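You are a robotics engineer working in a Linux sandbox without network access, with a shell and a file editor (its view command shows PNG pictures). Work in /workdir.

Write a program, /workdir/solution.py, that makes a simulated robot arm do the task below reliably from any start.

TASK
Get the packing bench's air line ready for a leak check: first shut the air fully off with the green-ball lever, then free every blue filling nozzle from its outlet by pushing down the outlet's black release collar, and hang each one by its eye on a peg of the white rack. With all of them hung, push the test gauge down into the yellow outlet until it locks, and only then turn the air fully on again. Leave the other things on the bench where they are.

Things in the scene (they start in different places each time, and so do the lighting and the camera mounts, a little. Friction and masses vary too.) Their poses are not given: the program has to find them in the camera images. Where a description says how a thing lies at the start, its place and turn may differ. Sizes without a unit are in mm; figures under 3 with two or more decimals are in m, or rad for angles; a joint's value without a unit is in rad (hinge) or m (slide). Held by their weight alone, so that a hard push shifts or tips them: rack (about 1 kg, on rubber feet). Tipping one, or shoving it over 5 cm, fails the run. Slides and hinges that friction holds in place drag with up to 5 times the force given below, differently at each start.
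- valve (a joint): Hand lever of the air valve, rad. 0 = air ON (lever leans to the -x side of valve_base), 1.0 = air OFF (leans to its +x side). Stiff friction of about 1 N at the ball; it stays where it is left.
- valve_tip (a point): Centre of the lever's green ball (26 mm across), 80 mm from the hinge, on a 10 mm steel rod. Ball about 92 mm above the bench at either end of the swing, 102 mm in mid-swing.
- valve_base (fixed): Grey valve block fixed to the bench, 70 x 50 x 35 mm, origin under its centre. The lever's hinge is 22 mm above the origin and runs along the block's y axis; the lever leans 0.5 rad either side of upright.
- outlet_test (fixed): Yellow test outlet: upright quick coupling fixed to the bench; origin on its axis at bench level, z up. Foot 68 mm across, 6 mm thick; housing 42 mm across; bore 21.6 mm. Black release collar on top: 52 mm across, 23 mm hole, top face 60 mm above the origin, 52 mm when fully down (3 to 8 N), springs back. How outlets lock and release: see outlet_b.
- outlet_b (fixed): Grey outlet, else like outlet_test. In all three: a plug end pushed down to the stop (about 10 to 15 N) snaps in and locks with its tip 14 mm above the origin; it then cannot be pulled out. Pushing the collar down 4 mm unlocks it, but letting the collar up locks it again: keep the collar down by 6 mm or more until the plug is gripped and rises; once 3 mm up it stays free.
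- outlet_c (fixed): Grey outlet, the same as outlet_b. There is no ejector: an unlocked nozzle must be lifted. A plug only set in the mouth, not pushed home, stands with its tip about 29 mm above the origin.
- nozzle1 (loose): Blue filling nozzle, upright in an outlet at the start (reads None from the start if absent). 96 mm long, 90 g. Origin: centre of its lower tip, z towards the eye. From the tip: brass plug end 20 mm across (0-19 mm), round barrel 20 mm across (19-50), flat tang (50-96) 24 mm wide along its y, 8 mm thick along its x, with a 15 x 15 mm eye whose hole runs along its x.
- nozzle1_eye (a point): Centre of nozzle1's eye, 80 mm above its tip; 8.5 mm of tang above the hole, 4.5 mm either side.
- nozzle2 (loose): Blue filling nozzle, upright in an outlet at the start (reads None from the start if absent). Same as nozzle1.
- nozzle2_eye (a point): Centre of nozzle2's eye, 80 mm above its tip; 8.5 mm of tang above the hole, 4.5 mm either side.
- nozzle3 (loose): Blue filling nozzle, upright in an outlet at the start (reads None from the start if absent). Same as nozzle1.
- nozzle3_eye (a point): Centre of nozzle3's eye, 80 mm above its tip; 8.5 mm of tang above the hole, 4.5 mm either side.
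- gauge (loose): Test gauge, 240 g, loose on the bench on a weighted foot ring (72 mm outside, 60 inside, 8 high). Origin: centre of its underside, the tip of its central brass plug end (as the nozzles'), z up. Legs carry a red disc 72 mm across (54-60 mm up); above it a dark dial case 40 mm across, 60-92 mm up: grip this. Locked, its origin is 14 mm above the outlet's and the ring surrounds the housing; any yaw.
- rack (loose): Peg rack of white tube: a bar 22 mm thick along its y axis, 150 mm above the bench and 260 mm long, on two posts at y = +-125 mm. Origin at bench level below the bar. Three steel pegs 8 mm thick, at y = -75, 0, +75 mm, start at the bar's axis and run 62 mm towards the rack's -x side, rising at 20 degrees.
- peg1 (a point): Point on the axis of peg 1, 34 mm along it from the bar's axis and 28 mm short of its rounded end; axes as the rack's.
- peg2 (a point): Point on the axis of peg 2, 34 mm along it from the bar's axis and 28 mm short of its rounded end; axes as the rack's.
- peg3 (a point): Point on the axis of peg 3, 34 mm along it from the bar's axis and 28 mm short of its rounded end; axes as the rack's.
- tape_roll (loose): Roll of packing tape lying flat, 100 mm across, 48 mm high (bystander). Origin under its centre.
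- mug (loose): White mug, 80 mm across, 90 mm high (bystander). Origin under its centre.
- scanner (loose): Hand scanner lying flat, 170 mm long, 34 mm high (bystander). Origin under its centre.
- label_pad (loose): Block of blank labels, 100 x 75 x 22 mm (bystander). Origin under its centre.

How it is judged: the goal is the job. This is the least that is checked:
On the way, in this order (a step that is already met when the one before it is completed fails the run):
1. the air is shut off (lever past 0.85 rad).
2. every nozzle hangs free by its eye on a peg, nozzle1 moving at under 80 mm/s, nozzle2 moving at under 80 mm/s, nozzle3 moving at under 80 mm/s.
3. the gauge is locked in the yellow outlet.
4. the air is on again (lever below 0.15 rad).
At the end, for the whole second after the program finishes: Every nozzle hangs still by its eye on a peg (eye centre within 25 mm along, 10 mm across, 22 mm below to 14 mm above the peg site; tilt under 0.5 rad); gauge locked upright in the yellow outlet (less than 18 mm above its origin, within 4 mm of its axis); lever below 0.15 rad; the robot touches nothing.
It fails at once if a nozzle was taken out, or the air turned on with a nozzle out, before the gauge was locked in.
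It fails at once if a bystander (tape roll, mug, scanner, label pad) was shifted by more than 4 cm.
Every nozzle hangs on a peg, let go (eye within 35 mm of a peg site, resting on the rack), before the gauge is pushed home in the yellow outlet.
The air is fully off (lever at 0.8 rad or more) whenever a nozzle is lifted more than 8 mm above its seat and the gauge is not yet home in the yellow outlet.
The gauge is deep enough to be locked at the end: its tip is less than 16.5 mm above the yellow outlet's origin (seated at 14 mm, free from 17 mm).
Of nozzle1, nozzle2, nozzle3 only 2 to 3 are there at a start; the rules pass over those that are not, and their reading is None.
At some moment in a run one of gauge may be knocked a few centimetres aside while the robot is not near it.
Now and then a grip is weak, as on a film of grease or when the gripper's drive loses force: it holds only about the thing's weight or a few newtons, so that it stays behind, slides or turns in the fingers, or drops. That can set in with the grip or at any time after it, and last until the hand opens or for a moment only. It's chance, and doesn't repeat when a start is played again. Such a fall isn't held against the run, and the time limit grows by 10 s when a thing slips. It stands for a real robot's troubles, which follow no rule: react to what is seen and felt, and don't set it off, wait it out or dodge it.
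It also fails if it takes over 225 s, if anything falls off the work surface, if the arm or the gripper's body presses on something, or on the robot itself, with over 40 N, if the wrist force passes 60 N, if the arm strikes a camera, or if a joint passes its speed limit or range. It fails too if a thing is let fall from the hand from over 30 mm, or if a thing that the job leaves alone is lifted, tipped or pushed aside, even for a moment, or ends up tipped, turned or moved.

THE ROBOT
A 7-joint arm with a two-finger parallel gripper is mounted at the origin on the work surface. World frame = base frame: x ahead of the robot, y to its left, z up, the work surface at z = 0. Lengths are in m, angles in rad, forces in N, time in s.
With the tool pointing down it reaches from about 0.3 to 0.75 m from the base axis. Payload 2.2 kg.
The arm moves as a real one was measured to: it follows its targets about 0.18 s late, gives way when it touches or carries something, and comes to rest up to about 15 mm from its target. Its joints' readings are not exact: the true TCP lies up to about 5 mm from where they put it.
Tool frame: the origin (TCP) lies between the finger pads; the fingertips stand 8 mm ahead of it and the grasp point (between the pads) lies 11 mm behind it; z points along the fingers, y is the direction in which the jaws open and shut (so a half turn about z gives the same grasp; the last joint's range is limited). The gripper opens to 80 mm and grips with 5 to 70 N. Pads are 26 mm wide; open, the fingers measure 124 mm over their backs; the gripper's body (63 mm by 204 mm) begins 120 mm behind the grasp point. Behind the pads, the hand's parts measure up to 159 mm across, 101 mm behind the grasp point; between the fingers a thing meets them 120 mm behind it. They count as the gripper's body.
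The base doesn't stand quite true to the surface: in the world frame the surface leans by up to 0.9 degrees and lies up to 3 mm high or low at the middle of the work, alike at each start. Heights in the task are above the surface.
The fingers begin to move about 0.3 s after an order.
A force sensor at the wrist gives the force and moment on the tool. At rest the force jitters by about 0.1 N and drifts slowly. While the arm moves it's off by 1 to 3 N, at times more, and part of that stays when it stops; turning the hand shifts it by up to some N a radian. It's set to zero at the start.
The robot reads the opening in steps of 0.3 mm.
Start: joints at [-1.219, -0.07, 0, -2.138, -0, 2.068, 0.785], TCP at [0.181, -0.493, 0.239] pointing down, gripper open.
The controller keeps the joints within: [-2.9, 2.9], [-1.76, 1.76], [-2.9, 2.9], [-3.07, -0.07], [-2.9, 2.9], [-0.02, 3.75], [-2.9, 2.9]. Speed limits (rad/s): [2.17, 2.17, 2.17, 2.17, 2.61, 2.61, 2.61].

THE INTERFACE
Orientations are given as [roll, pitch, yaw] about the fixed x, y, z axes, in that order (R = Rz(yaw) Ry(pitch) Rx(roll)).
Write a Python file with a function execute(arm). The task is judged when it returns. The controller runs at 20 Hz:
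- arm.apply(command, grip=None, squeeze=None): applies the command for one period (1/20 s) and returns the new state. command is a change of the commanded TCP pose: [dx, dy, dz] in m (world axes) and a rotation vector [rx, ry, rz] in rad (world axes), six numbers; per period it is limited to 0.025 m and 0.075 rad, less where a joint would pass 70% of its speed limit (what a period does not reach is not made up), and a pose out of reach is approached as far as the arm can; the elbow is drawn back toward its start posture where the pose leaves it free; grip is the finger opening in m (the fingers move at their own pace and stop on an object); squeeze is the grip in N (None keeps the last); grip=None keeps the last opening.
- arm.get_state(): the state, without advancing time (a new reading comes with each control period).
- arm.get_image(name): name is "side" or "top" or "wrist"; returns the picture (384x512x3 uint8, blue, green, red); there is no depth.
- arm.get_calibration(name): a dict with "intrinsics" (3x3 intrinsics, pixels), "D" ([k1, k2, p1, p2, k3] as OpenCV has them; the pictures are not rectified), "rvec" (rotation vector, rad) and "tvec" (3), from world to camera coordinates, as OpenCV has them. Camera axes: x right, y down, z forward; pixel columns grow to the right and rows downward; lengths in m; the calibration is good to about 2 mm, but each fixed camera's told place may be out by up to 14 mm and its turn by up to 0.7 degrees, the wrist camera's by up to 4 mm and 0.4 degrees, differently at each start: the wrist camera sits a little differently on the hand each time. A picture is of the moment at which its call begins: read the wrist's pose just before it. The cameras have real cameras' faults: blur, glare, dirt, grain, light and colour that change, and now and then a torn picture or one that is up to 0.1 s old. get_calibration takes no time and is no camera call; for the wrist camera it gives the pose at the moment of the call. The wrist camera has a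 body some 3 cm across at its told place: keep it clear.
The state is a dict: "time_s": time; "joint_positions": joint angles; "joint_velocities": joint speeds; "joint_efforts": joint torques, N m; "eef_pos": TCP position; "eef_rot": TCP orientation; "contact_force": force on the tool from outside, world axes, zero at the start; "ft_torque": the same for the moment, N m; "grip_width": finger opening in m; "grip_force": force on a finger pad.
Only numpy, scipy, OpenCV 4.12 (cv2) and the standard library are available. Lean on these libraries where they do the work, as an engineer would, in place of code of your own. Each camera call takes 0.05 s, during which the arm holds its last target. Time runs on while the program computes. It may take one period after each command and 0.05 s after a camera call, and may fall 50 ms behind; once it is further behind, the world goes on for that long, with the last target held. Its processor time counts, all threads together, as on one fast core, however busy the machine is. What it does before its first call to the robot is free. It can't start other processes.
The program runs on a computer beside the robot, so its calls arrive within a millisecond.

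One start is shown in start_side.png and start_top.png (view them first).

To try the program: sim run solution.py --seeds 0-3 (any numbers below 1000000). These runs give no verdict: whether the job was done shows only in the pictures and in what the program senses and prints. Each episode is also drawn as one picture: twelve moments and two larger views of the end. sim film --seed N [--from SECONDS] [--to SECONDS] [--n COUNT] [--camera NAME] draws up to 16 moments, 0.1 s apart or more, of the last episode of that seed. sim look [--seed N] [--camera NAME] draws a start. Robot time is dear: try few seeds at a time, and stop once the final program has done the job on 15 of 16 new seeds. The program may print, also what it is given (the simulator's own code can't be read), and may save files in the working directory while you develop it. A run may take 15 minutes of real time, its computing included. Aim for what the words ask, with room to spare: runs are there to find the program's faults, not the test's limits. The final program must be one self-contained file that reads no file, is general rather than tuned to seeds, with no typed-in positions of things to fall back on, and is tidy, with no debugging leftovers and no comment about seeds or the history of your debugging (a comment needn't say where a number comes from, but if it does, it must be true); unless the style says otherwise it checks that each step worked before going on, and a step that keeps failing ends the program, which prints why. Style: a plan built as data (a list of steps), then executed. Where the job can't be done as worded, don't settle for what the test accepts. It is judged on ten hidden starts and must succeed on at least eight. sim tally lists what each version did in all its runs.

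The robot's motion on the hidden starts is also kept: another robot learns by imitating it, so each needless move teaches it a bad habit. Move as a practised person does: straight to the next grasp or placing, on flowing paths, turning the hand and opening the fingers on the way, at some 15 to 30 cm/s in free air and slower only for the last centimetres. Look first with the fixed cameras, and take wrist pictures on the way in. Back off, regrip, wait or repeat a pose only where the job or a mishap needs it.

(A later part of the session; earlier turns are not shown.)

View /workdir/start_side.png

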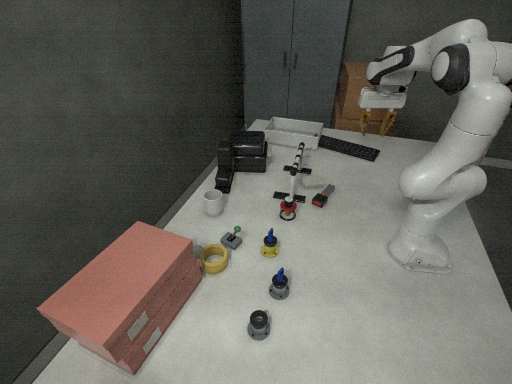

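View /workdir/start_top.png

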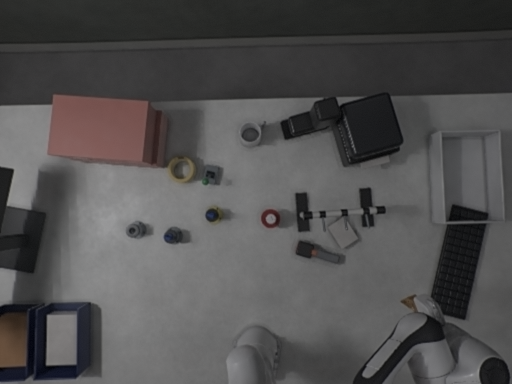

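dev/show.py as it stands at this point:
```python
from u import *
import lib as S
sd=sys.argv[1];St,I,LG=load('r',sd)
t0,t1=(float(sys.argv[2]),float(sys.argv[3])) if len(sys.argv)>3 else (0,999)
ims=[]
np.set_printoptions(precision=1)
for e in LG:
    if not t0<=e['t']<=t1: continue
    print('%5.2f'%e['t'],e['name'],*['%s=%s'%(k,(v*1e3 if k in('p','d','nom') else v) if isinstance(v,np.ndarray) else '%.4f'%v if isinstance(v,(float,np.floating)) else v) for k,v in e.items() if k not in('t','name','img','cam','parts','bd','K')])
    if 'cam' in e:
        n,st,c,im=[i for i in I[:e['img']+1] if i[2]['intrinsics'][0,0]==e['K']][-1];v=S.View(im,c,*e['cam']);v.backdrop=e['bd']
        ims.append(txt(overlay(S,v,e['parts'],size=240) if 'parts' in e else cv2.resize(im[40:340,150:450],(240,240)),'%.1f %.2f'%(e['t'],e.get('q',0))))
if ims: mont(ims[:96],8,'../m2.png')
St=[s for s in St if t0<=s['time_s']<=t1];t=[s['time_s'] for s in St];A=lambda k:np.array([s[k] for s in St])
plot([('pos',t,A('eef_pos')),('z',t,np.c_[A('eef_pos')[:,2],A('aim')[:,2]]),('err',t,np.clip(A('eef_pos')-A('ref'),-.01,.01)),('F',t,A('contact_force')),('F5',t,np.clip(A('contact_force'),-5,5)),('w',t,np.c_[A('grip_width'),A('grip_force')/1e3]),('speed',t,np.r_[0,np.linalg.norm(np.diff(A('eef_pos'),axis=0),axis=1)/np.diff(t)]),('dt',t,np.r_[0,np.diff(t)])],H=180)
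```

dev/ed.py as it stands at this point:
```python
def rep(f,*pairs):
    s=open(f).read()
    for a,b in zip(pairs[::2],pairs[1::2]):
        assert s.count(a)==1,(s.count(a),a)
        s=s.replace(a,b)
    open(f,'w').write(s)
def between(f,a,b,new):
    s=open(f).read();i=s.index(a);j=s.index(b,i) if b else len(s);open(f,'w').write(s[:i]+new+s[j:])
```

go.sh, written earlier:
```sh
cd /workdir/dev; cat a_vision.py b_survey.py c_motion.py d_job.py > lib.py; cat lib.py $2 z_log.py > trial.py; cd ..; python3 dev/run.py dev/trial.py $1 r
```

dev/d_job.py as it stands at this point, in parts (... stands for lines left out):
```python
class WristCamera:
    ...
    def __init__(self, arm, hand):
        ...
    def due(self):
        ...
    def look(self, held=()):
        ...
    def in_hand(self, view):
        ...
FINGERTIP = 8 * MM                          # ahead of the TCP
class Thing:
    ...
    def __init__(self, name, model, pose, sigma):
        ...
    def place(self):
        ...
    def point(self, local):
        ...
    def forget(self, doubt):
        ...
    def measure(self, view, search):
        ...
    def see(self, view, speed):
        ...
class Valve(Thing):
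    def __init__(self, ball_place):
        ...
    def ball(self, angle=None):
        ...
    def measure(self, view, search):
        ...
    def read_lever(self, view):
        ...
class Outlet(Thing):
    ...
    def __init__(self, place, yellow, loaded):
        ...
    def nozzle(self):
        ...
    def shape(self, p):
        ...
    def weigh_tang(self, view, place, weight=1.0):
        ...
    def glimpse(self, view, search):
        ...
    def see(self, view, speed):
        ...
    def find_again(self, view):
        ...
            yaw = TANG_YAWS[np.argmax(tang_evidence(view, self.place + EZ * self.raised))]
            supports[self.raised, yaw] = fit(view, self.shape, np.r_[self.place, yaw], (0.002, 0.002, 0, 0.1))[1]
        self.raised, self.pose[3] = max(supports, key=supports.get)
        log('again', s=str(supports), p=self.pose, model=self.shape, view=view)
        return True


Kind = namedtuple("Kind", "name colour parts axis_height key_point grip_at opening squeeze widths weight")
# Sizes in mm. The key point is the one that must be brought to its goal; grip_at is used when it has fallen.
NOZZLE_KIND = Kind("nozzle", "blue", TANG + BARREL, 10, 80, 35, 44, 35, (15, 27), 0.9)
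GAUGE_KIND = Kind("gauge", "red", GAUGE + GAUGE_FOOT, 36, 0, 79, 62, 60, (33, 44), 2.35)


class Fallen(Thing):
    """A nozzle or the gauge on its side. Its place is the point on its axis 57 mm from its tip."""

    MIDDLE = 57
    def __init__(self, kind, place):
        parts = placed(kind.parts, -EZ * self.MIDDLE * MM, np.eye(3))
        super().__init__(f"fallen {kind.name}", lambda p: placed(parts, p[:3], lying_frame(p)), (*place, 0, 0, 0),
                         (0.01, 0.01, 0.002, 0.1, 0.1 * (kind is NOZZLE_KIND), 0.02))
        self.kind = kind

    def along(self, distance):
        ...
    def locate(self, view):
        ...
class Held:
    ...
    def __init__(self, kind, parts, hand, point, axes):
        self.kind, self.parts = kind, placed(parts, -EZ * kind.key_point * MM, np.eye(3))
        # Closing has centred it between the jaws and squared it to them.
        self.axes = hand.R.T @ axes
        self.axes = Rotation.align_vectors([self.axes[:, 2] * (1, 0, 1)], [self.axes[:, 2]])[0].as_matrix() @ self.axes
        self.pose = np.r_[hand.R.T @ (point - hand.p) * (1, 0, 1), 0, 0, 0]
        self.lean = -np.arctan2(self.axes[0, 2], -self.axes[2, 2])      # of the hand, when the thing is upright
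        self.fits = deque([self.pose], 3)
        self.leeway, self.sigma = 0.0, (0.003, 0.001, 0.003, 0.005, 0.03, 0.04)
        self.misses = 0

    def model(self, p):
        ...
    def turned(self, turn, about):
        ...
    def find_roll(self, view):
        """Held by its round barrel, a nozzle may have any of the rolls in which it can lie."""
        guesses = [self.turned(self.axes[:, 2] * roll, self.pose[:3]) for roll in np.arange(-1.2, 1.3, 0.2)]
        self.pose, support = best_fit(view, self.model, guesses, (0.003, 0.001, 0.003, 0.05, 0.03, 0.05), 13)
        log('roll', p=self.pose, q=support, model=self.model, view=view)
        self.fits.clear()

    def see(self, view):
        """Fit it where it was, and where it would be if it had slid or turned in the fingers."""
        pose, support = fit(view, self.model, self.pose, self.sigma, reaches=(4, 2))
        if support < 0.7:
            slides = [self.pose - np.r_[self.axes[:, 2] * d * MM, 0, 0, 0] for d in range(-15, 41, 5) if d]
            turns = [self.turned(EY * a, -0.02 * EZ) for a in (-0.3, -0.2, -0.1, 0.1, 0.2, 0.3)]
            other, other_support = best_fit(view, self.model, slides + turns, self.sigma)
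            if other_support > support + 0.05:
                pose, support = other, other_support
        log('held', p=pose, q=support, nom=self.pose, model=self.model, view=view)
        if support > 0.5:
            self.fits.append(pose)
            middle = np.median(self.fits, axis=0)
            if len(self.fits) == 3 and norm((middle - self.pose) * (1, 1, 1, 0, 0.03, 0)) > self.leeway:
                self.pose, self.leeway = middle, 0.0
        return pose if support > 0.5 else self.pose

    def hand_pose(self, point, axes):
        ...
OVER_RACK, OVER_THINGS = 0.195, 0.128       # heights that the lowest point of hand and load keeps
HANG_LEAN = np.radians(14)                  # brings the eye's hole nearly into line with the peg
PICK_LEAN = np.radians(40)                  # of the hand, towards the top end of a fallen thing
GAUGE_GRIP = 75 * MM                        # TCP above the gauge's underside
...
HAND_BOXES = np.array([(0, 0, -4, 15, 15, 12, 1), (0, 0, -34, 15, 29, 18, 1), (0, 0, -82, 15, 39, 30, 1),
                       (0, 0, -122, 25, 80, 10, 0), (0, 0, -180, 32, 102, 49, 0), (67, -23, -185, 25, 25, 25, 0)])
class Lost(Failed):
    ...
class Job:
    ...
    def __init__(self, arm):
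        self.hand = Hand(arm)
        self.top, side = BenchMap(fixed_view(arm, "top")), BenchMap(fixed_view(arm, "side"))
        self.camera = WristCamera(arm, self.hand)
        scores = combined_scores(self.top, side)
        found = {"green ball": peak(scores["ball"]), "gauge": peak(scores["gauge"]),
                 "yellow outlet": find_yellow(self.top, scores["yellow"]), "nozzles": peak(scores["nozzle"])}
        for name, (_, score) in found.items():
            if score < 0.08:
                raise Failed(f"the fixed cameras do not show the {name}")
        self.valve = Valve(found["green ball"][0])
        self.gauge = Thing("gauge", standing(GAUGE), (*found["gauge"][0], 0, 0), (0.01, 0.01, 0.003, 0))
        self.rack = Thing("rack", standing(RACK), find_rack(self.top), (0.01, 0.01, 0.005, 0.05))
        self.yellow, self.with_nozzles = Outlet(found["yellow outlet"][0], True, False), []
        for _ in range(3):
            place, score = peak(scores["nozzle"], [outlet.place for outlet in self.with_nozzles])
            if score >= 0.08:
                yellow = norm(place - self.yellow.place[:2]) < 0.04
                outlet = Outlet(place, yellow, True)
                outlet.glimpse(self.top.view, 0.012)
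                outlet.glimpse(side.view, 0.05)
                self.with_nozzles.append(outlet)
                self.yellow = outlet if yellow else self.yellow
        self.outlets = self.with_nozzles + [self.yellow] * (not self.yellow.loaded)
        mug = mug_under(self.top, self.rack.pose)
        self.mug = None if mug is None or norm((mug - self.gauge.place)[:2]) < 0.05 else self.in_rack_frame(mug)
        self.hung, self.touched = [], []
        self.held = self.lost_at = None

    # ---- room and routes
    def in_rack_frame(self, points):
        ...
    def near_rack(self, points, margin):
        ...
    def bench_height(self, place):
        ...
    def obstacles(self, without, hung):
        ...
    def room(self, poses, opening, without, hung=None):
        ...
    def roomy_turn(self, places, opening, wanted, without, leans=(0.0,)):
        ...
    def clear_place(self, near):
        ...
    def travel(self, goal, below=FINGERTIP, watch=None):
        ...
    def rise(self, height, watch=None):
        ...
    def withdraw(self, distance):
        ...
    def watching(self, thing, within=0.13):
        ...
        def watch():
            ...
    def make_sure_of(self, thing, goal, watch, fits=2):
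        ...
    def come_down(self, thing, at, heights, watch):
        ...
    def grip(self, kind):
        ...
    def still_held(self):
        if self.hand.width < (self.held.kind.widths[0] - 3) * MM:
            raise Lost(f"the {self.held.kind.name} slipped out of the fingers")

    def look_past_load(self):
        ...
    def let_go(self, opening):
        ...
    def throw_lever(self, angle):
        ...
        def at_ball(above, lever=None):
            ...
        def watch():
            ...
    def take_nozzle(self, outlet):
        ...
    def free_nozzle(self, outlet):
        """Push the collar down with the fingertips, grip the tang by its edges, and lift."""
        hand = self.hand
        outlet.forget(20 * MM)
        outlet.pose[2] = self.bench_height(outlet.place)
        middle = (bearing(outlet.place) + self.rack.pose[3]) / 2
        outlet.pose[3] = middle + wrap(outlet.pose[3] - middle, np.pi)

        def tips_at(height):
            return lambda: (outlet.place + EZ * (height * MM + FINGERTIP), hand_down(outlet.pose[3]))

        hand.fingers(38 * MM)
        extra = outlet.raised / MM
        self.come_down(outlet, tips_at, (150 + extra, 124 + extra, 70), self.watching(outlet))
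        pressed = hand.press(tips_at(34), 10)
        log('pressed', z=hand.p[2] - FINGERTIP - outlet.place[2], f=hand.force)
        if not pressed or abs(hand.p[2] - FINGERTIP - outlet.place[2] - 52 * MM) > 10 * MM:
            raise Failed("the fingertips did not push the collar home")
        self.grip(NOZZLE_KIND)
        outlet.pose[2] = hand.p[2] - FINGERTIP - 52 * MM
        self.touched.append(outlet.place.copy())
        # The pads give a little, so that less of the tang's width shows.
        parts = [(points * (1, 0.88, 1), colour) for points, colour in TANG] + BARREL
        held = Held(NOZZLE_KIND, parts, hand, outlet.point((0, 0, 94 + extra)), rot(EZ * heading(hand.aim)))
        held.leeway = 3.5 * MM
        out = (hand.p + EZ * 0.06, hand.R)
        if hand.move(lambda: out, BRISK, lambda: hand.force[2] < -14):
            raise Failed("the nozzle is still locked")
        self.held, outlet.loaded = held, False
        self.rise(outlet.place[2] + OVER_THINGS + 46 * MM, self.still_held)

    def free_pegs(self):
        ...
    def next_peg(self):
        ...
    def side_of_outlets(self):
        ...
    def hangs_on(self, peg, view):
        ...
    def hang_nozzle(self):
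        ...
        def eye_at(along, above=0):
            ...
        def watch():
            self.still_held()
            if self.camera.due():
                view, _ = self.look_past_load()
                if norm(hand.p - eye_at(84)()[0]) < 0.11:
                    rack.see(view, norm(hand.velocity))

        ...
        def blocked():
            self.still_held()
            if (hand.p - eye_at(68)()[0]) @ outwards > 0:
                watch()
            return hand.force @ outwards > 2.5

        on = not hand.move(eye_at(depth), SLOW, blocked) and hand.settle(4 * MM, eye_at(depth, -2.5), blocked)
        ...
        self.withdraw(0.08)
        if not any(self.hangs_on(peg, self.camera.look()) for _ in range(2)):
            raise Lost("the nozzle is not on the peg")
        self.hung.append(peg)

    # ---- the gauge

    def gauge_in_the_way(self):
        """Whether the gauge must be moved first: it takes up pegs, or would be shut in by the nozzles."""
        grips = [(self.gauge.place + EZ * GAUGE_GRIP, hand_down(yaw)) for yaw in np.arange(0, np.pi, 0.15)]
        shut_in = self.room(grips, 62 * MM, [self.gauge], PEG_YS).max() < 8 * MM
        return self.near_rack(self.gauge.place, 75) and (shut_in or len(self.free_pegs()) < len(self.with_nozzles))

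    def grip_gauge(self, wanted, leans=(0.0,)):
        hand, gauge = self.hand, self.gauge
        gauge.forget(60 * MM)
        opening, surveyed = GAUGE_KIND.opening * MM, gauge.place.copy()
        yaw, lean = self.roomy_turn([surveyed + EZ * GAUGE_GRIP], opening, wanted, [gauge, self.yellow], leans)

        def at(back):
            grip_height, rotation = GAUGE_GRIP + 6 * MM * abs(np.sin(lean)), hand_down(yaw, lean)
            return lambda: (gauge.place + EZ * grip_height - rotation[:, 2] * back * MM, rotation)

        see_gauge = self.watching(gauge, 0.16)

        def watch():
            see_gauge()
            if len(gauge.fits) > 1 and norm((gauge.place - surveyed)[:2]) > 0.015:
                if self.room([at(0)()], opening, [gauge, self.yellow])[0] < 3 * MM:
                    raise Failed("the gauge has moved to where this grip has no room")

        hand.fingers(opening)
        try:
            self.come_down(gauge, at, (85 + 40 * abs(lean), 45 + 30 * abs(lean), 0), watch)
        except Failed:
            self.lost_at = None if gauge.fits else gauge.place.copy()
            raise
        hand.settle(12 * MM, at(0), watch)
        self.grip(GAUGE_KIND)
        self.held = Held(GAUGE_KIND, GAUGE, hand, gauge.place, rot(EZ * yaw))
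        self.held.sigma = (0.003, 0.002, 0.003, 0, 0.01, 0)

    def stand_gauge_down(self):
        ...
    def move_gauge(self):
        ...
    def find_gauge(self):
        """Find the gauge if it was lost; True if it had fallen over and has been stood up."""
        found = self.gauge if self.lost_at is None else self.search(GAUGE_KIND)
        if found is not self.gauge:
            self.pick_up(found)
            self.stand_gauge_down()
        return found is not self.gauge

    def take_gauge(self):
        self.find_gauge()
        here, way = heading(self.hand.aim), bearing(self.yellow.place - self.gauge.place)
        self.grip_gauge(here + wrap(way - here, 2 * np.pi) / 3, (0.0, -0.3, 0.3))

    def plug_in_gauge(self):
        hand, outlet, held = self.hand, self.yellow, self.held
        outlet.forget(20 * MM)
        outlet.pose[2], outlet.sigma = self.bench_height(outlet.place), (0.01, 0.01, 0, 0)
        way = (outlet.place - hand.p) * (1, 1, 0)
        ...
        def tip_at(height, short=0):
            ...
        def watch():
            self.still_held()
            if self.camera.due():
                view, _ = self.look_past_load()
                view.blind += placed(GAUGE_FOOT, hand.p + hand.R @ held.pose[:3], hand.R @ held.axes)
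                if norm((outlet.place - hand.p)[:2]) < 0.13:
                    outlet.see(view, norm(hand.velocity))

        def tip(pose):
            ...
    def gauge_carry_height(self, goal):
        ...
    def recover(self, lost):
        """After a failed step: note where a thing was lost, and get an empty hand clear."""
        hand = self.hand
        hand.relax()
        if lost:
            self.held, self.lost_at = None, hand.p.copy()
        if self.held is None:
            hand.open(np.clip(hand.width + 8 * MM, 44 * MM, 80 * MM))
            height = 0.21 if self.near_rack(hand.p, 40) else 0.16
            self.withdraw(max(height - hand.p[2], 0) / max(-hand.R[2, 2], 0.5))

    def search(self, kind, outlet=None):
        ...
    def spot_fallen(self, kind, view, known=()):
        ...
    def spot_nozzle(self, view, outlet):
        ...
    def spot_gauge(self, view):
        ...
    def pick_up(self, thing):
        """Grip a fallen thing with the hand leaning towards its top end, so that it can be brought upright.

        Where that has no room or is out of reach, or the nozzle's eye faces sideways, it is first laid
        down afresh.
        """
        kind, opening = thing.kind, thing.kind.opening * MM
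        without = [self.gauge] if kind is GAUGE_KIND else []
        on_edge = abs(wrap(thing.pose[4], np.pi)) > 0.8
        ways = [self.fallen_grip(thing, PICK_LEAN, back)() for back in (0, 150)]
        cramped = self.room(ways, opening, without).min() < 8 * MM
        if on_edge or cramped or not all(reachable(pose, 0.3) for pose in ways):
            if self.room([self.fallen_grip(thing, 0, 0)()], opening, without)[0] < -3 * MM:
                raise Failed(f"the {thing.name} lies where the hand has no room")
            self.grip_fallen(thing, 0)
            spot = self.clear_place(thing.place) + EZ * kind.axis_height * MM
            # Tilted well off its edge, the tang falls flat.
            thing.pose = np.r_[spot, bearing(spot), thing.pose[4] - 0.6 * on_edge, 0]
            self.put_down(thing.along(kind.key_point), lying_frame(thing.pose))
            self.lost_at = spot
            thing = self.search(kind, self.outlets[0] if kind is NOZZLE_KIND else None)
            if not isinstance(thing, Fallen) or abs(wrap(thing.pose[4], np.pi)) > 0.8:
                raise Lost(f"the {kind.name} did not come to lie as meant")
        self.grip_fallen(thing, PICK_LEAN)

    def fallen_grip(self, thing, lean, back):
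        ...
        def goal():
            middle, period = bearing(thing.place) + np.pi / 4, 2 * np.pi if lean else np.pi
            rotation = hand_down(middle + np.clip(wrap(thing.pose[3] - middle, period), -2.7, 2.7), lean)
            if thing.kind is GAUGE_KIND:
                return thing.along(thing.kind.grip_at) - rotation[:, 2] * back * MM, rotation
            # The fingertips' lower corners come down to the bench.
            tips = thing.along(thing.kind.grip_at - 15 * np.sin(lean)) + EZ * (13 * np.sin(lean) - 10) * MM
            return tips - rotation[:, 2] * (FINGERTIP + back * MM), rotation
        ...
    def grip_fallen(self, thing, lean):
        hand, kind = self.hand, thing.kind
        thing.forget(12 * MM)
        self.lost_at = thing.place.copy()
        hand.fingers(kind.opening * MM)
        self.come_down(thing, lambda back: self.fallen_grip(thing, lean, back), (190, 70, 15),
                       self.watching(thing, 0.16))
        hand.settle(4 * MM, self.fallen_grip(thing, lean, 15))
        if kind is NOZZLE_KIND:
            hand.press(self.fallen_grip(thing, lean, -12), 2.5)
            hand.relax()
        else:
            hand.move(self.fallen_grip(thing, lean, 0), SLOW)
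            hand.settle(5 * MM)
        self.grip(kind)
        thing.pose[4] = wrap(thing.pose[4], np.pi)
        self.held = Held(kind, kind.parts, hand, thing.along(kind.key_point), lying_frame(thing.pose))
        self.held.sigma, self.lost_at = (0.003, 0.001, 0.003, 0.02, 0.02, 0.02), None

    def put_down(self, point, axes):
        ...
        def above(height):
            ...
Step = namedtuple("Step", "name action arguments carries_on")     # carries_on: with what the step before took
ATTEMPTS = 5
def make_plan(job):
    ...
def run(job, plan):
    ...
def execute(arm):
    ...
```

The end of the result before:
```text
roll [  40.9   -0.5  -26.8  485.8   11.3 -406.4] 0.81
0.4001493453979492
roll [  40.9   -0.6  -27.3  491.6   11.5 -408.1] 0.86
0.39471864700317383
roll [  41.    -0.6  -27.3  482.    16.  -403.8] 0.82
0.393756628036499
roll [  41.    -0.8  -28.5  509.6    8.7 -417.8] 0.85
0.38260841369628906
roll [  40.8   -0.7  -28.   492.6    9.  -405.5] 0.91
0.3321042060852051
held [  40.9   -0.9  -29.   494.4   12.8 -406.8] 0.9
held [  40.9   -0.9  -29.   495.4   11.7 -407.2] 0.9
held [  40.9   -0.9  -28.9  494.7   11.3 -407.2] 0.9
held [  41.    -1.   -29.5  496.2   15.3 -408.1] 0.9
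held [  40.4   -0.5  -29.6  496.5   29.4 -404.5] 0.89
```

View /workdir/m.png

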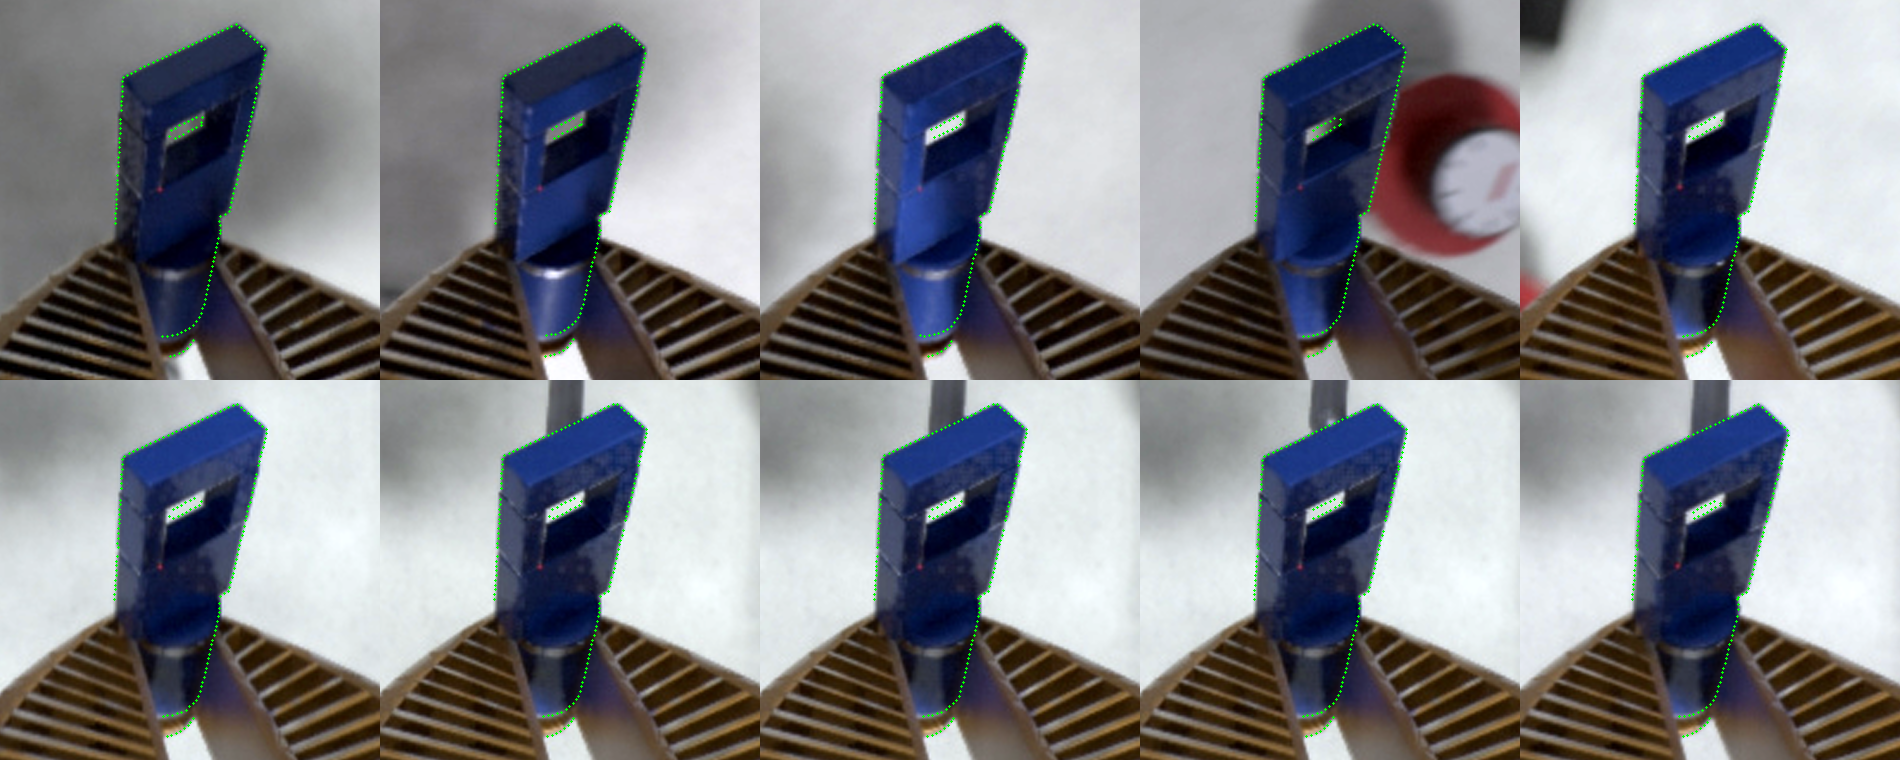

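```bash
cd /workdir/dev; sed -i 's/0.05, 0.03, 0.05), 13)/0.05, 0.03, 0.05), 6)/' d_job.py; cat > inj3.py <<'E'

# ---- dev: the fingers are opened on purpose in mid-carry
N = {}
_step = Hand.step
def step(self, goal=None, speed=FAST):
    if 'at' in N and self.time > N['at']:
        if 'keep' not in N: N['keep'] = self.opening; self.opening = self.width + .012
        elif self.time > N['at'] + .35: self.opening = N.pop('keep'); del N['at']
    return _step(self, goal, speed)
_hang, _plug = Job.hang_nozzle, Job.plug_in_gauge
def hang(self):
    if not N.get('h'): N['h'] = 1; N['at'] = self.hand.time + .35
    _hang(self)
def plug(self):
    if not N.get('p'): N['p'] = 1; N['at'] = self.hand.time + .7
    _plug(self)
Hand.step, Job.hang_nozzle, Job.plug_in_gauge = step, hang, plug
E
bash go.sh 21,22 inj3.py
```

```text
seed 21: ran (19.86 s, 0.21 s of it while the program computed)
  peaks (forces smoothed over 0.04 s; joint_speed as a share of its limit): {'wrist_N': 30.01, 'joint_speed': 0.49}
  printed:
      0.0 s  shut the air off
      6.2 s  take the nozzle of the grey outlet
     10.2 s  hang the nozzle
     11.5 s    failed: the nozzle slipped out of the fingers
     12.1 s  take the nozzle of the grey outlet
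     13.6 s    failed: the fallen nozzle lies where the hand has no room
     13.7 s  take the nozzle of the grey outlet
     17.8 s    failed: the fingers missed the nozzle
    stopped: the hand ran into something
    ID 332e82b5
seed 22: ran (64.85 s, 0.3 s of it while the program computed)
  peaks (forces smoothed over 0.04 s; joint_speed as a share of its limit): {'wrist_N': 20.56, 'joint_speed': 0.52}
  printed:
      0.0 s  shut the air off
      6.9 s  take the nozzle of the grey outlet
     11.4 s  hang the nozzle
     11.4 s    failed: the nozzle slipped out of the fingers
     12.1 s  take the nozzle of the grey outlet
     15.2 s  hang the nozzle
     20.4 s  take the nozzle of the grey outlet
     25.4 s  hang the nozzle
     30.4 s  take the nozzle of the yellow outlet
     36.8 s  hang the nozzle
     41.7 s    failed: the eye did not go onto the peg
     41.7 s  hang the nozzle
     44.2 s  take the gauge
     47.7 s  push the gauge home
     49.4 s    failed: the gauge slipped out of the fingers
     50.1 s  take the gauge
     52.9 s  push the gauge home
     57.3 s  turn the air on
     63.4 s  done
    ID 94034afb
seed 21 drawn, picture: /workdir/pics/film_50_21.png
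seed 22 drawn, picture: /workdir/pics/film_50_22.png
2 run
```

```bash
cd /workdir/dev; python3 show.py 21 10 20 | cut -c1-150; cp ../m2.png a2.png; cp ../m.png a.png; python3 show.py 22 30 53 | awk 'NR%2'| cut -c1-150; cd ..; sim film --seed 21 --from 10.5 --to 19.5 --n 16 --camera wrist
```

View /workdir/pics/film_50_21.png

View /workdir/pics/film_50_22.png

View /workdir/m.png

```text
10.29 held p=[ -1.9  -0.  -33.5  -1.3   7.6   2.3] q=0.9141 nom=[  0.3   0.  -34.    0.    0.    0. ]
10.49 held p=[ -1.   -0.1 -35.3   1.4  -0.8   2.7] q=0.9451 nom=[  0.3   0.  -34.    0.    0.    0. ]
10.69 held p=[ -2.1  -0.5 -30.   -4.7  17.3  -0.8] q=0.9673 nom=[  0.3   0.  -34.    0.    0.    0. ]
10.99 held p=[ -0.6  -0.4 -33.1  -0.4   5.6  -5.7] q=0.9573 nom=[  0.3   0.  -34.    0.    0.    0. ]
11.29 held p=[ 2.1  0.4  0.9  0.2 -6.3 -3.1] q=0.1673 nom=[  0.3   0.  -34.    0.    0.    0. ]
12.84 locate p=[ 462.1  -34.6    6.5 1543.    25.     1.2] q=0.4432
12.91 locate p=[ 468.3 -282.5    5.6 3717.7 -508.7    4.4] q=0.3565
12.91 hung blue=0.0082
13.61 locate p=[ 459.4  -43.2    6.6 4517.4 1608.1   -4.1] q=0.7688
14.81 grey outlet p=[ 573.3  166.    -2.6 -274.3] q=0.6867 seen=True speed=0.2450
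15.11 grey outlet p=[ 574.5  166.4   -1.8 -235.6] q=0.6806 seen=True speed=0.2798
15.31 grey outlet p=[ 576.5  168.3   -1.6 -253.8] q=0.7898 seen=True speed=0.1886
15.51 grey outlet p=[ 576.3  168.8   -1.  -258.8] q=0.7737 seen=True speed=0.0814
15.71 grey outlet p=[ 576.   168.8   -1.3 -253.4] q=0.7769 seen=True speed=0.0120
15.91 grey outlet p=[ 576.   169.2   -1.1 -226.5] q=0.7391 seen=True speed=0.0950
16.86 pressed z=0.0487 f=[-3.3 -0.7 12.2]
30.48 hung blue=0.4927
33.38 yellow outlet p=[501.4 406.8  -3.5  -0.6] q=0.7202 seen=True speed=0.2124
33.78 yellow outlet p=[502.3 410.   -4.1  18.9] q=0.8312 seen=True speed=0.0762
34.18 yellow outlet p=[500.9 407.7  -3.  -40.9] q=0.8219 seen=True speed=0.0904
34.58 yellow outlet p=[500.7 408.4   1.6  21.6] q=0.8465 seen=True speed=0.0812
36.88 held p=[ -2.6  -1.  -36.   -2.2  10.6  -3.3] q=0.8105 nom=[ -0.1   0.  -34.    0.    0.    0. ]
37.28 held p=[ -4.2   0.  -32.4  -5.6  24.5   2.2] q=0.9326 nom=[ -0.1   0.  -34.    0.    0.    0. ]
37.88 held p=[ -4.8   0.1 -31.9  -6.9  29.6  -3.6] q=0.9555 nom=[ -4.2   0.  -32.4  -5.7  24.5  -2. ]
38.48 held p=[ -4.9   0.2 -31.8  -7.2  31.5  -5.1] q=0.9631 nom=[ -4.8   0.1 -31.9  -6.9  30.   -3.6]
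39.08 held p=[ -5.    0.2 -31.5  -7.5  30.9  -1.9] q=0.9540 nom=[ -4.9   0.2 -31.8  -7.4  30.9  -4.7]
39.48 held p=[ -5.    0.2 -31.6  -7.   31.2  -4.4] q=0.9517 nom=[ -5.    0.2 -31.5  -7.5  30.9  -0.6]
40.08 held p=[ -4.9   0.2 -31.6  -6.1  33.1  -5.5] q=0.9205 nom=[ -5.    0.2 -31.5  -7.2  31.2  -3.8]
40.38 held p=[ -5.1   0.3 -31.3  -7.1  32.3  -7.4] q=0.9569 nom=[ -5.    0.2 -31.6  -7.   31.2  -4.4]
40.58 held p=[ -5.1   0.3 -31.1  -6.7  31.7 -16. ] q=0.9248 nom=[ -5.1   0.3 -31.4  -7.1  32.3  -5.5]
40.78 held p=[ -4.8   0.  -31.7  -3.6  27.5 -18. ] q=0.8719 nom=[ -5.1   0.3 -31.3  -6.7  32.3  -7.4]
40.98 held p=[ -5.1   0.2 -31.3  -4.9  29.1 -18.4] q=0.8309 nom=[ -5.1   0.3 -31.3  -6.7  31.7 -16. ]
41.18 held p=[ -4.9   0.1 -31.6  -3.1  29.9 -12.2] q=0.8389 nom=[ -5.1   0.2 -31.3  -4.9  29.1 -18. ]
41.78 held p=[ -4.9   0.1 -31.5  -3.1  29.7 -12.3] q=0.8252 nom=[ -4.9   0.1 -31.6  -3.6  29.1 -18. ]
41.98 held p=[ -4.9   0.2 -31.5  -3.2  31.3 -10.8] q=0.8430 nom=[ -4.9   0.1 -31.5  -3.1  29.7 -12.3]
42.18 held p=[ -5.    0.2 -31.4  -3.4  32.6  -9.1] q=0.8020 nom=[ -4.9   0.1 -31.5  -3.1  29.9 -12.2]
42.38 held p=[ -4.9   0.1 -31.6  -1.7  28.9 -13.7] q=0.8252 nom=[ -4.9   0.2 -31.5  -3.2  31.3 -10.8]
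42.58 held p=[ -5.    0.2 -31.2  -3.5  32.6  -8.9] q=0.8169 nom=[ -4.9   0.2 -31.5  -3.2  31.3 -10.8]
43.38 held p=[ -5.2   0.3 -31.1  -2.9  27.  -17. ] q=0.4900 nom=[ -5.    0.2 -31.4  -3.4  32.6  -9.1]
44.23 turn o=(np.float64(0.5774191441521096), 0.0) room=0.1238
46.08 gauge p=[441.   32.2  -8.5   0. ] q=0.7227 seen=True speed=0.2839
46.53 gauge p=[441.7  33.9  -6.2   0. ] q=0.9003 seen=True speed=0.1056
46.93 gauge p=[441.   35.2  -5.1   0. ] q=0.8564 seen=True speed=0.1051
48.18 held p=[ 1.3 -0.  73.6  0.  20.6  0. ] q=0.8028 nom=[-0.4 -0.  73.5  0.   0.   0. ]
48.78 held p=[ 1.7  0.  74.   0.  26.7  0. ] q=0.8009 nom=[ 1.3 -0.  73.5  0.  20.6  0. ]
49.38 held p=[ 1.   0.3 74.2  0.  21.7  0. ] q=0.1686 nom=[ 1.3 -0.  73.6  0.  20.7  0. ]
50.83 locate p=[ 495.8  223.5   32.3 4478.4    0.    -2. ] q=0.3222
50.83 upright p=[493.  227.7   3.6   0. ] q=0.8196
50.83 turn o=(np.float64(0.9283213727288382), 0.0) room=0.0339
51.23 gauge p=[492.6 225.1  -4.9   0. ] q=0.9006 seen=True speed=0.1811
51.73 gauge p=[490.1 226.   -3.8   0. ] q=0.8817 seen=True speed=0.1321
52.13 gauge p=[489.2 226.5  -3.5   0. ] q=0.8362 seen=True speed=0.1013
picture: /workdir/pics/part_4_21.png
```

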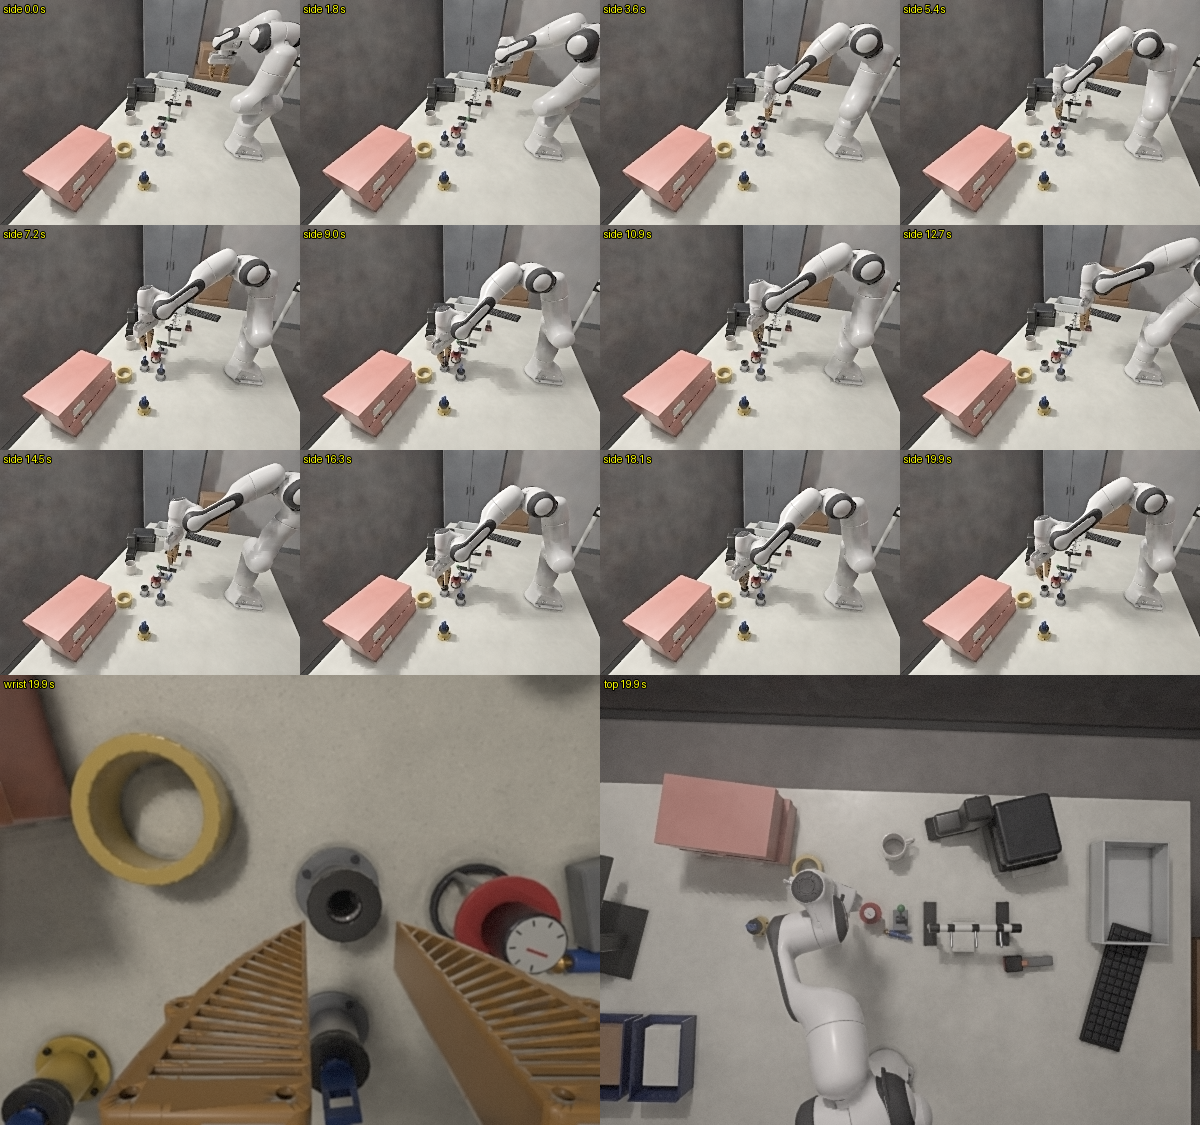

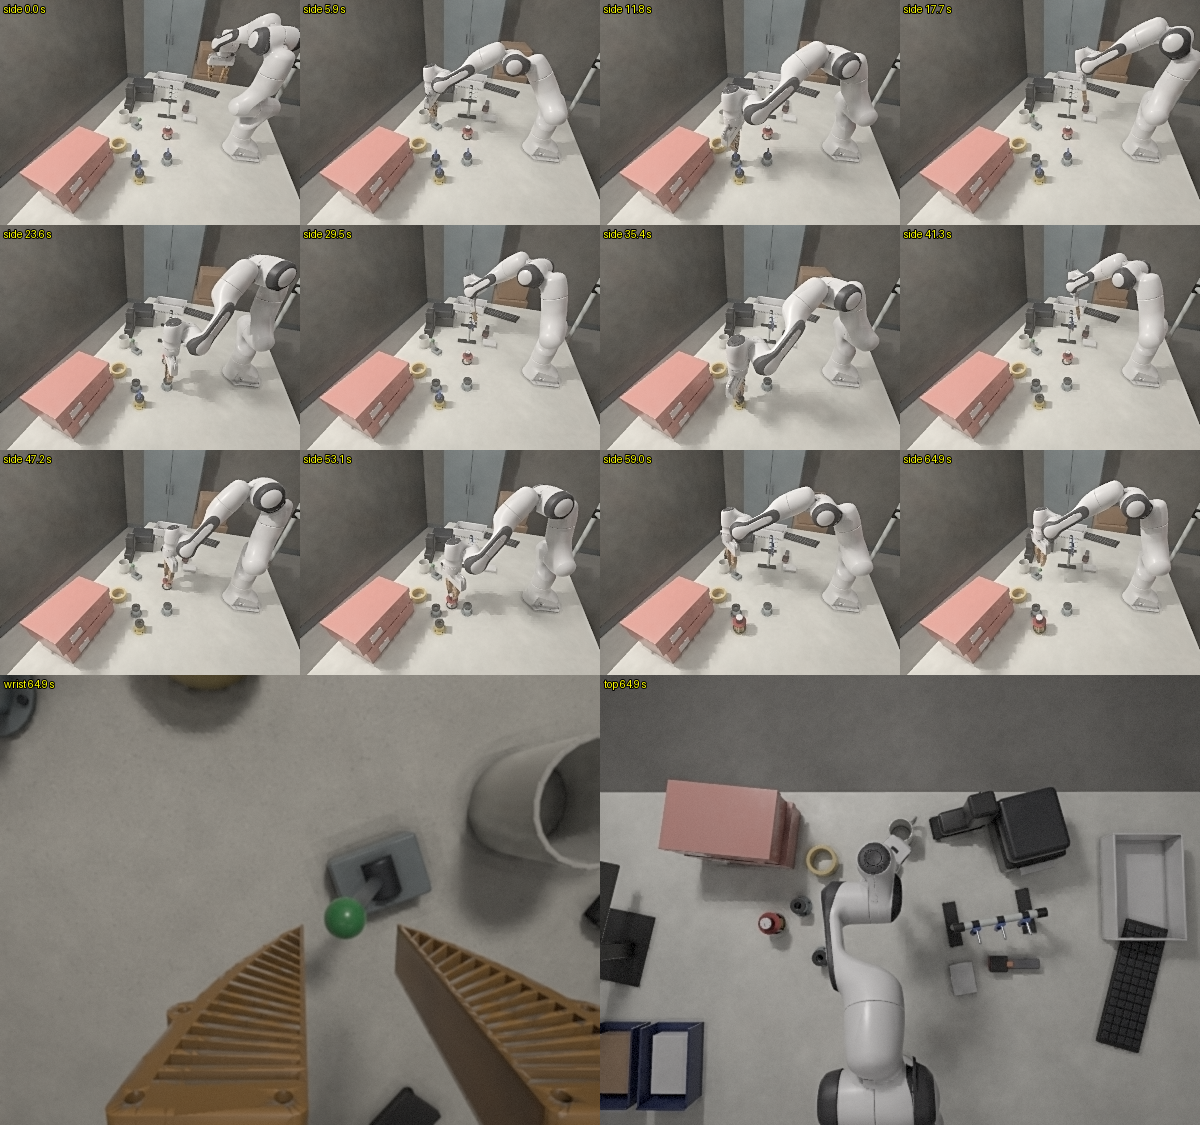

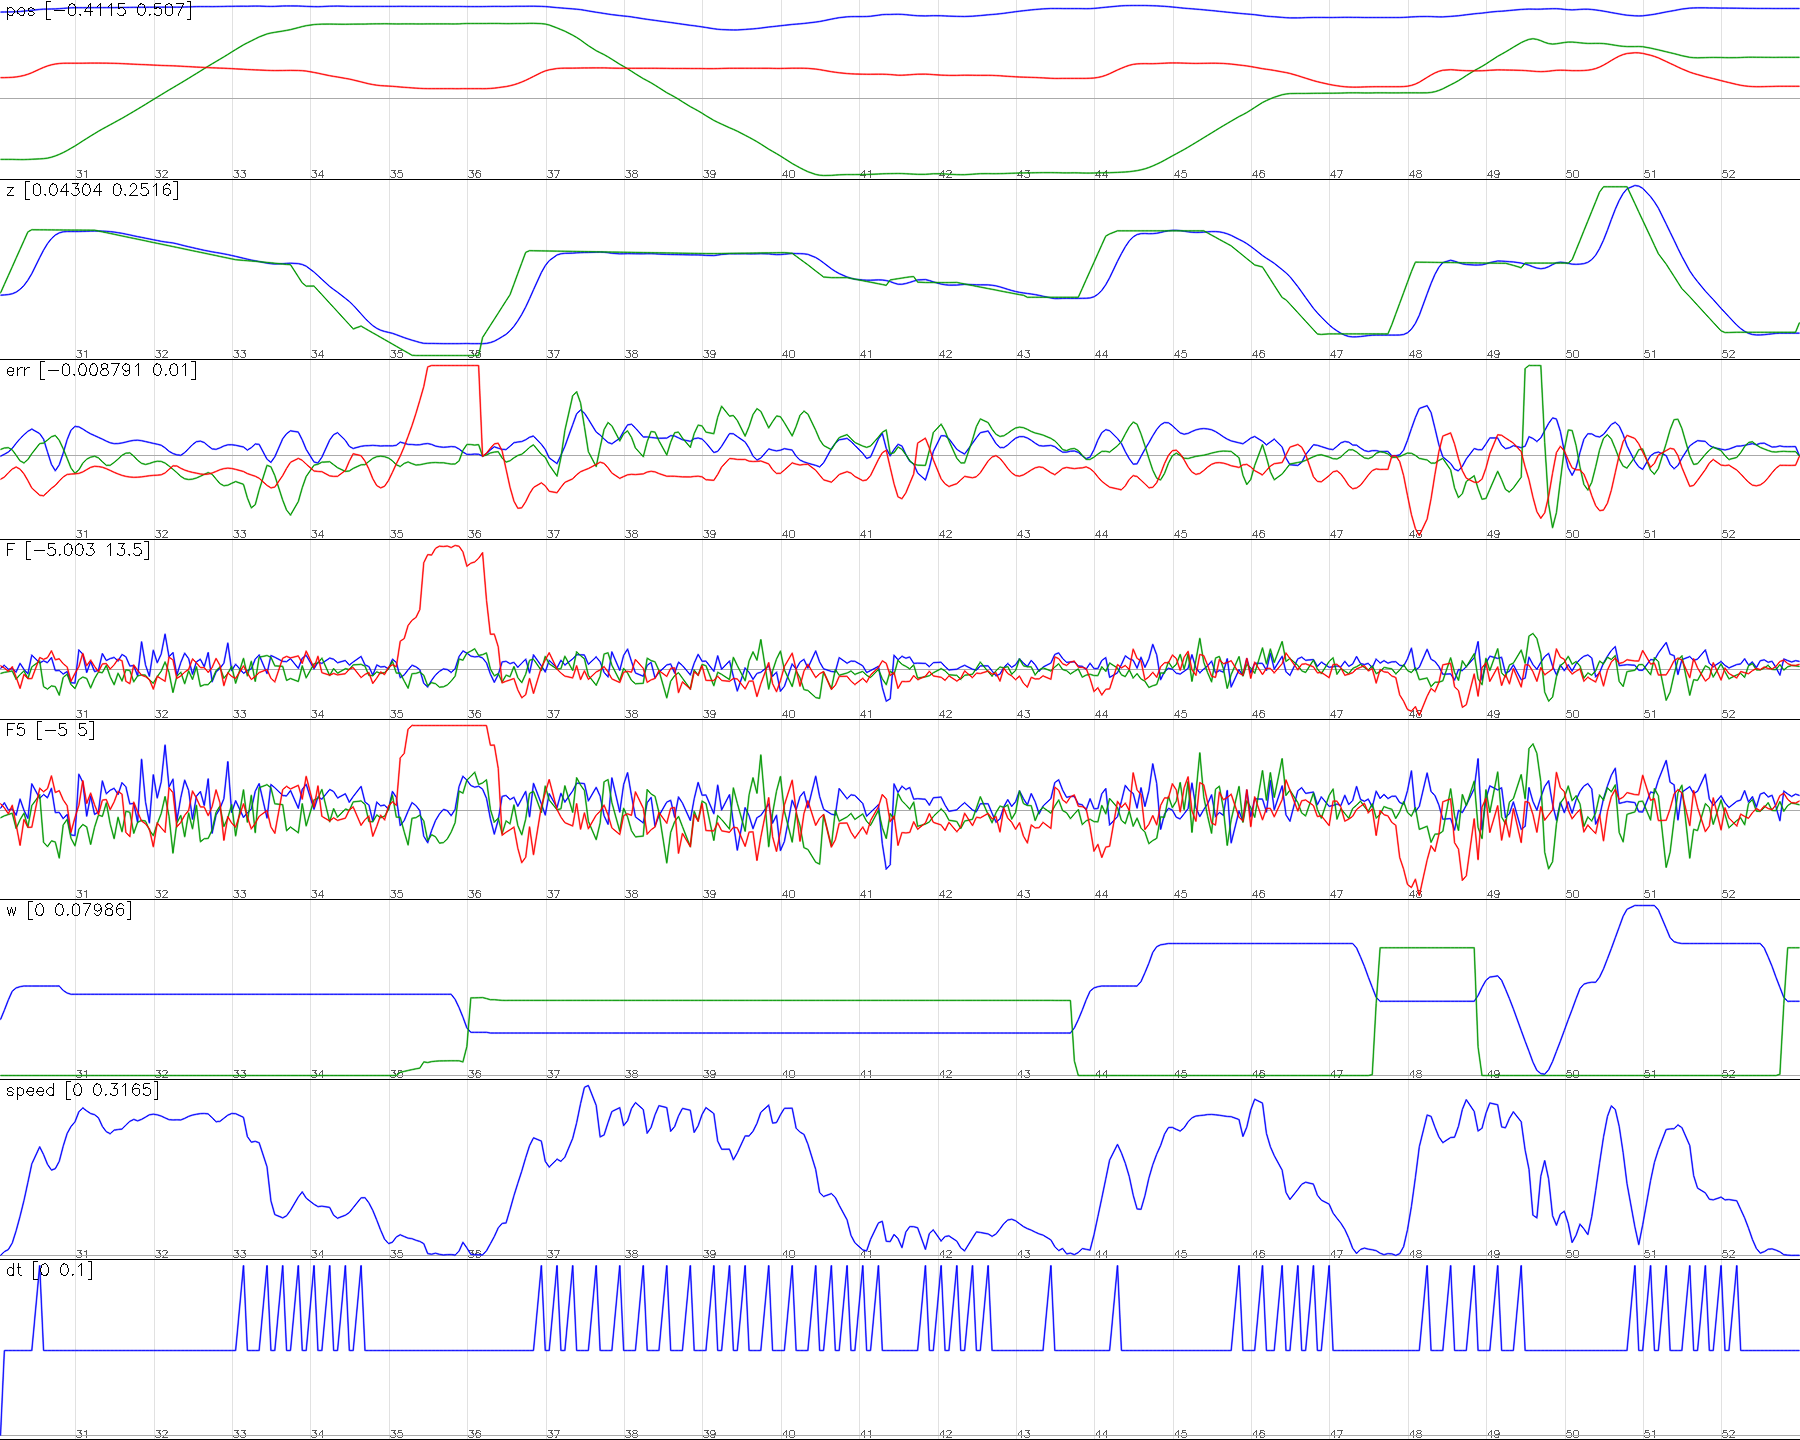

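```bash
cd /workdir/dev; python3 - <<'E'
from ed import *
f='d_job.py'
rep(f,
# no random walk of the in-hand pose
'''            if len(self.fits) == 3 and norm((middle - self.pose) * (1, 1, 1, 0, 0.03, 0)) > self.leeway:
                self.pose, self.leeway = middle, 0.0''','''            if len(self.fits) == 3 and norm((middle - self.pose) * (0.5, 1, 1, 0, 0.03, 0)) > self.leeway:
                self.pose = middle''',
'''        self.misses = 0
''','''        self.width, self.misses = hand.width, 0
''',
'''self.hand.width < (self.held.kind.widths[0] - 3) * MM:''','''self.hand.width < self.held.width / 2:''',
'''            if self.camera.due():
                view, _ = self.look_past_load()
                if norm(hand.p - eye_at(84)()[0]) < 0.11:
''','''            distance = norm(hand.p - eye_at(84)()[0])
            if self.camera.due() and (distance < 0.18 or len(held.fits) < 3):
                view, _ = self.look_past_load()
                if distance < 0.11:
''',
'''                watch()
            return hand.force @ outwards > 2.5
''','''                watch()
                return hand.force @ outwards > 5
            return hand.force @ outwards > 3
''',
'''        if self.held is None:
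            hand.open(np.clip''','''        if self.held is None:
            if hand.width < 10 * MM:
                self.withdraw(0.02)     # shut fingers may be in an outlet's mouth
            hand.open(np.clip''',
'''self.withdraw(max(height - hand.p[2], 0)''','''self.withdraw(max(height - hand.aim[0][2], 0)''',
'''            if found:
                self.lost_at = None
''','''            if found:
                self.lost_at = found.place.copy() if isinstance(found, Fallen) else None
''',
'''        self.lost_at = thing.place.copy()
        hand.fingers(kind.opening * MM)
''','''        hand.fingers(kind.opening * MM)
''',
'''Kind = namedtuple("Kind", "name colour parts axis_height key_point grip_at opening squeeze widths weight")
# Sizes in mm. The key point is the one that must be brought to its goal; grip_at is used when it has fallen.
NOZZLE_KIND = Kind("nozzle", "blue", TANG + BARREL, 10, 80, 35, 44, 35, (15, 27), 0.9)
GAUGE_KIND = Kind("gauge", "red", GAUGE + GAUGE_FOOT, 36, 0, 79, 62, 60, (33, 44), 2.35)''',
'''Kind = namedtuple("Kind", "name colour parts axis_height key_point grips opening squeeze widths weight")
# Sizes in mm. The key point is the one that must be brought to its goal. The grips, best first, are
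# the places along the axis by which it can be taken when it has fallen.
NOZZLE_KIND = Kind("nozzle", "blue", TANG + BARREL, 10, 80, (35, 16, 62, 84), 40, 35, (4, 27), 0.9)
GAUGE_KIND = Kind("gauge", "red", GAUGE + GAUGE_FOOT, 36, 0, (79,), 62, 60, (33, 44), 2.35)''',
'''        self.kind = kind

    def along''','''        self.kind, self.grip_at = kind, kind.grips[0]

    def along''',
'thing.along(thing.kind.grip_at) - rot','thing.along(thing.grip_at) - rot','thing.along(thing.kind.grip_at - 15','thing.along(thing.grip_at - 15',
'''            if self.room([self.fallen_grip(thing, 0, 0)()], opening, without)[0] < -3 * MM:
''','''            rooms = {}
            for thing.grip_at in kind.grips:
                rooms[thing.grip_at] = min(self.room([self.fallen_grip(thing, 0, 0)()], opening, without)[0], 0)
            thing.grip_at = max(rooms, key=rooms.get)
            if rooms[thing.grip_at] < -10 * MM:     # the tips are slimmer than their box
''',
'''        self.grip(NOZZLE_KIND)
        outlet.pose[2]''','''        self.grip(NOZZLE_KIND)
        if hand.width < 15 * MM:
            raise Failed("the fingers have the tang by its faces")
        outlet.pose[2]''')
between(f,'    def gauge_in_the_way','    def grip_gauge','''    def room_at_gauge(self, hung):
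        grips = [(self.gauge.place + EZ * GAUGE_GRIP, hand_down(yaw)) for yaw in np.arange(0, np.pi, 0.15)]
        return self.room(grips, 62 * MM, [self.gauge], hung).max()

    def gauge_in_the_way(self):
        """Whether the gauge must be moved first: it takes up pegs, or would be shut in by the nozzles."""
        shut_in = self.room_at_gauge(PEG_YS) < 8 * MM
        return self.near_rack(self.gauge.place, 75) and (shut_in or len(self.free_pegs()) < len(self.with_nozzles))

''')
rep(f,'''    def take_gauge(self):
        self.find_gauge()
''','''    def take_gauge(self):
        self.find_gauge()
        if self.room_at_gauge(self.hung) < 2 * MM:
            self.move_gauge()
''')
E
bash go.sh 21 inj3.py
```

```text
seed 21: ran (122.97 s, 0.47 s of it while the program computed)
  peaks (forces smoothed over 0.04 s; joint_speed as a share of its limit): {'wrist_N': 26.94, 'joint_speed': 0.6}
  printed:
      0.0 s  shut the air off
      6.3 s  take the nozzle of the grey outlet
     10.3 s  hang the nozzle
     11.7 s    failed: the nozzle slipped out of the fingers
     12.2 s  take the nozzle of the grey outlet
     27.0 s    failed: the nozzle did not come to lie as meant
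     27.1 s  take the nozzle of the grey outlet
     41.0 s  hang the nozzle
     45.5 s    failed: the eye did not go onto the peg
     45.5 s  hang the nozzle
     49.6 s  take the nozzle of the grey outlet
     54.4 s  hang the nozzle
     58.3 s    failed: the eye did not go onto the peg
     58.3 s  hang the nozzle
     61.1 s  take the nozzle of the yellow outlet
     67.2 s  hang the nozzle
     72.2 s    failed: the eye did not go onto the peg
     72.2 s  hang the nozzle
     74.8 s  take the gauge
     78.1 s  push the gauge home
     79.8 s    failed: the gauge slipped out of the fingers
     80.4 s  take the gauge
    110.4 s  push the gauge home
    115.4 s  turn the air on
    121.4 s  done
    ID 332e82b5
seed 21 drawn, picture: /workdir/pics/film_51_21.png
1 run
```

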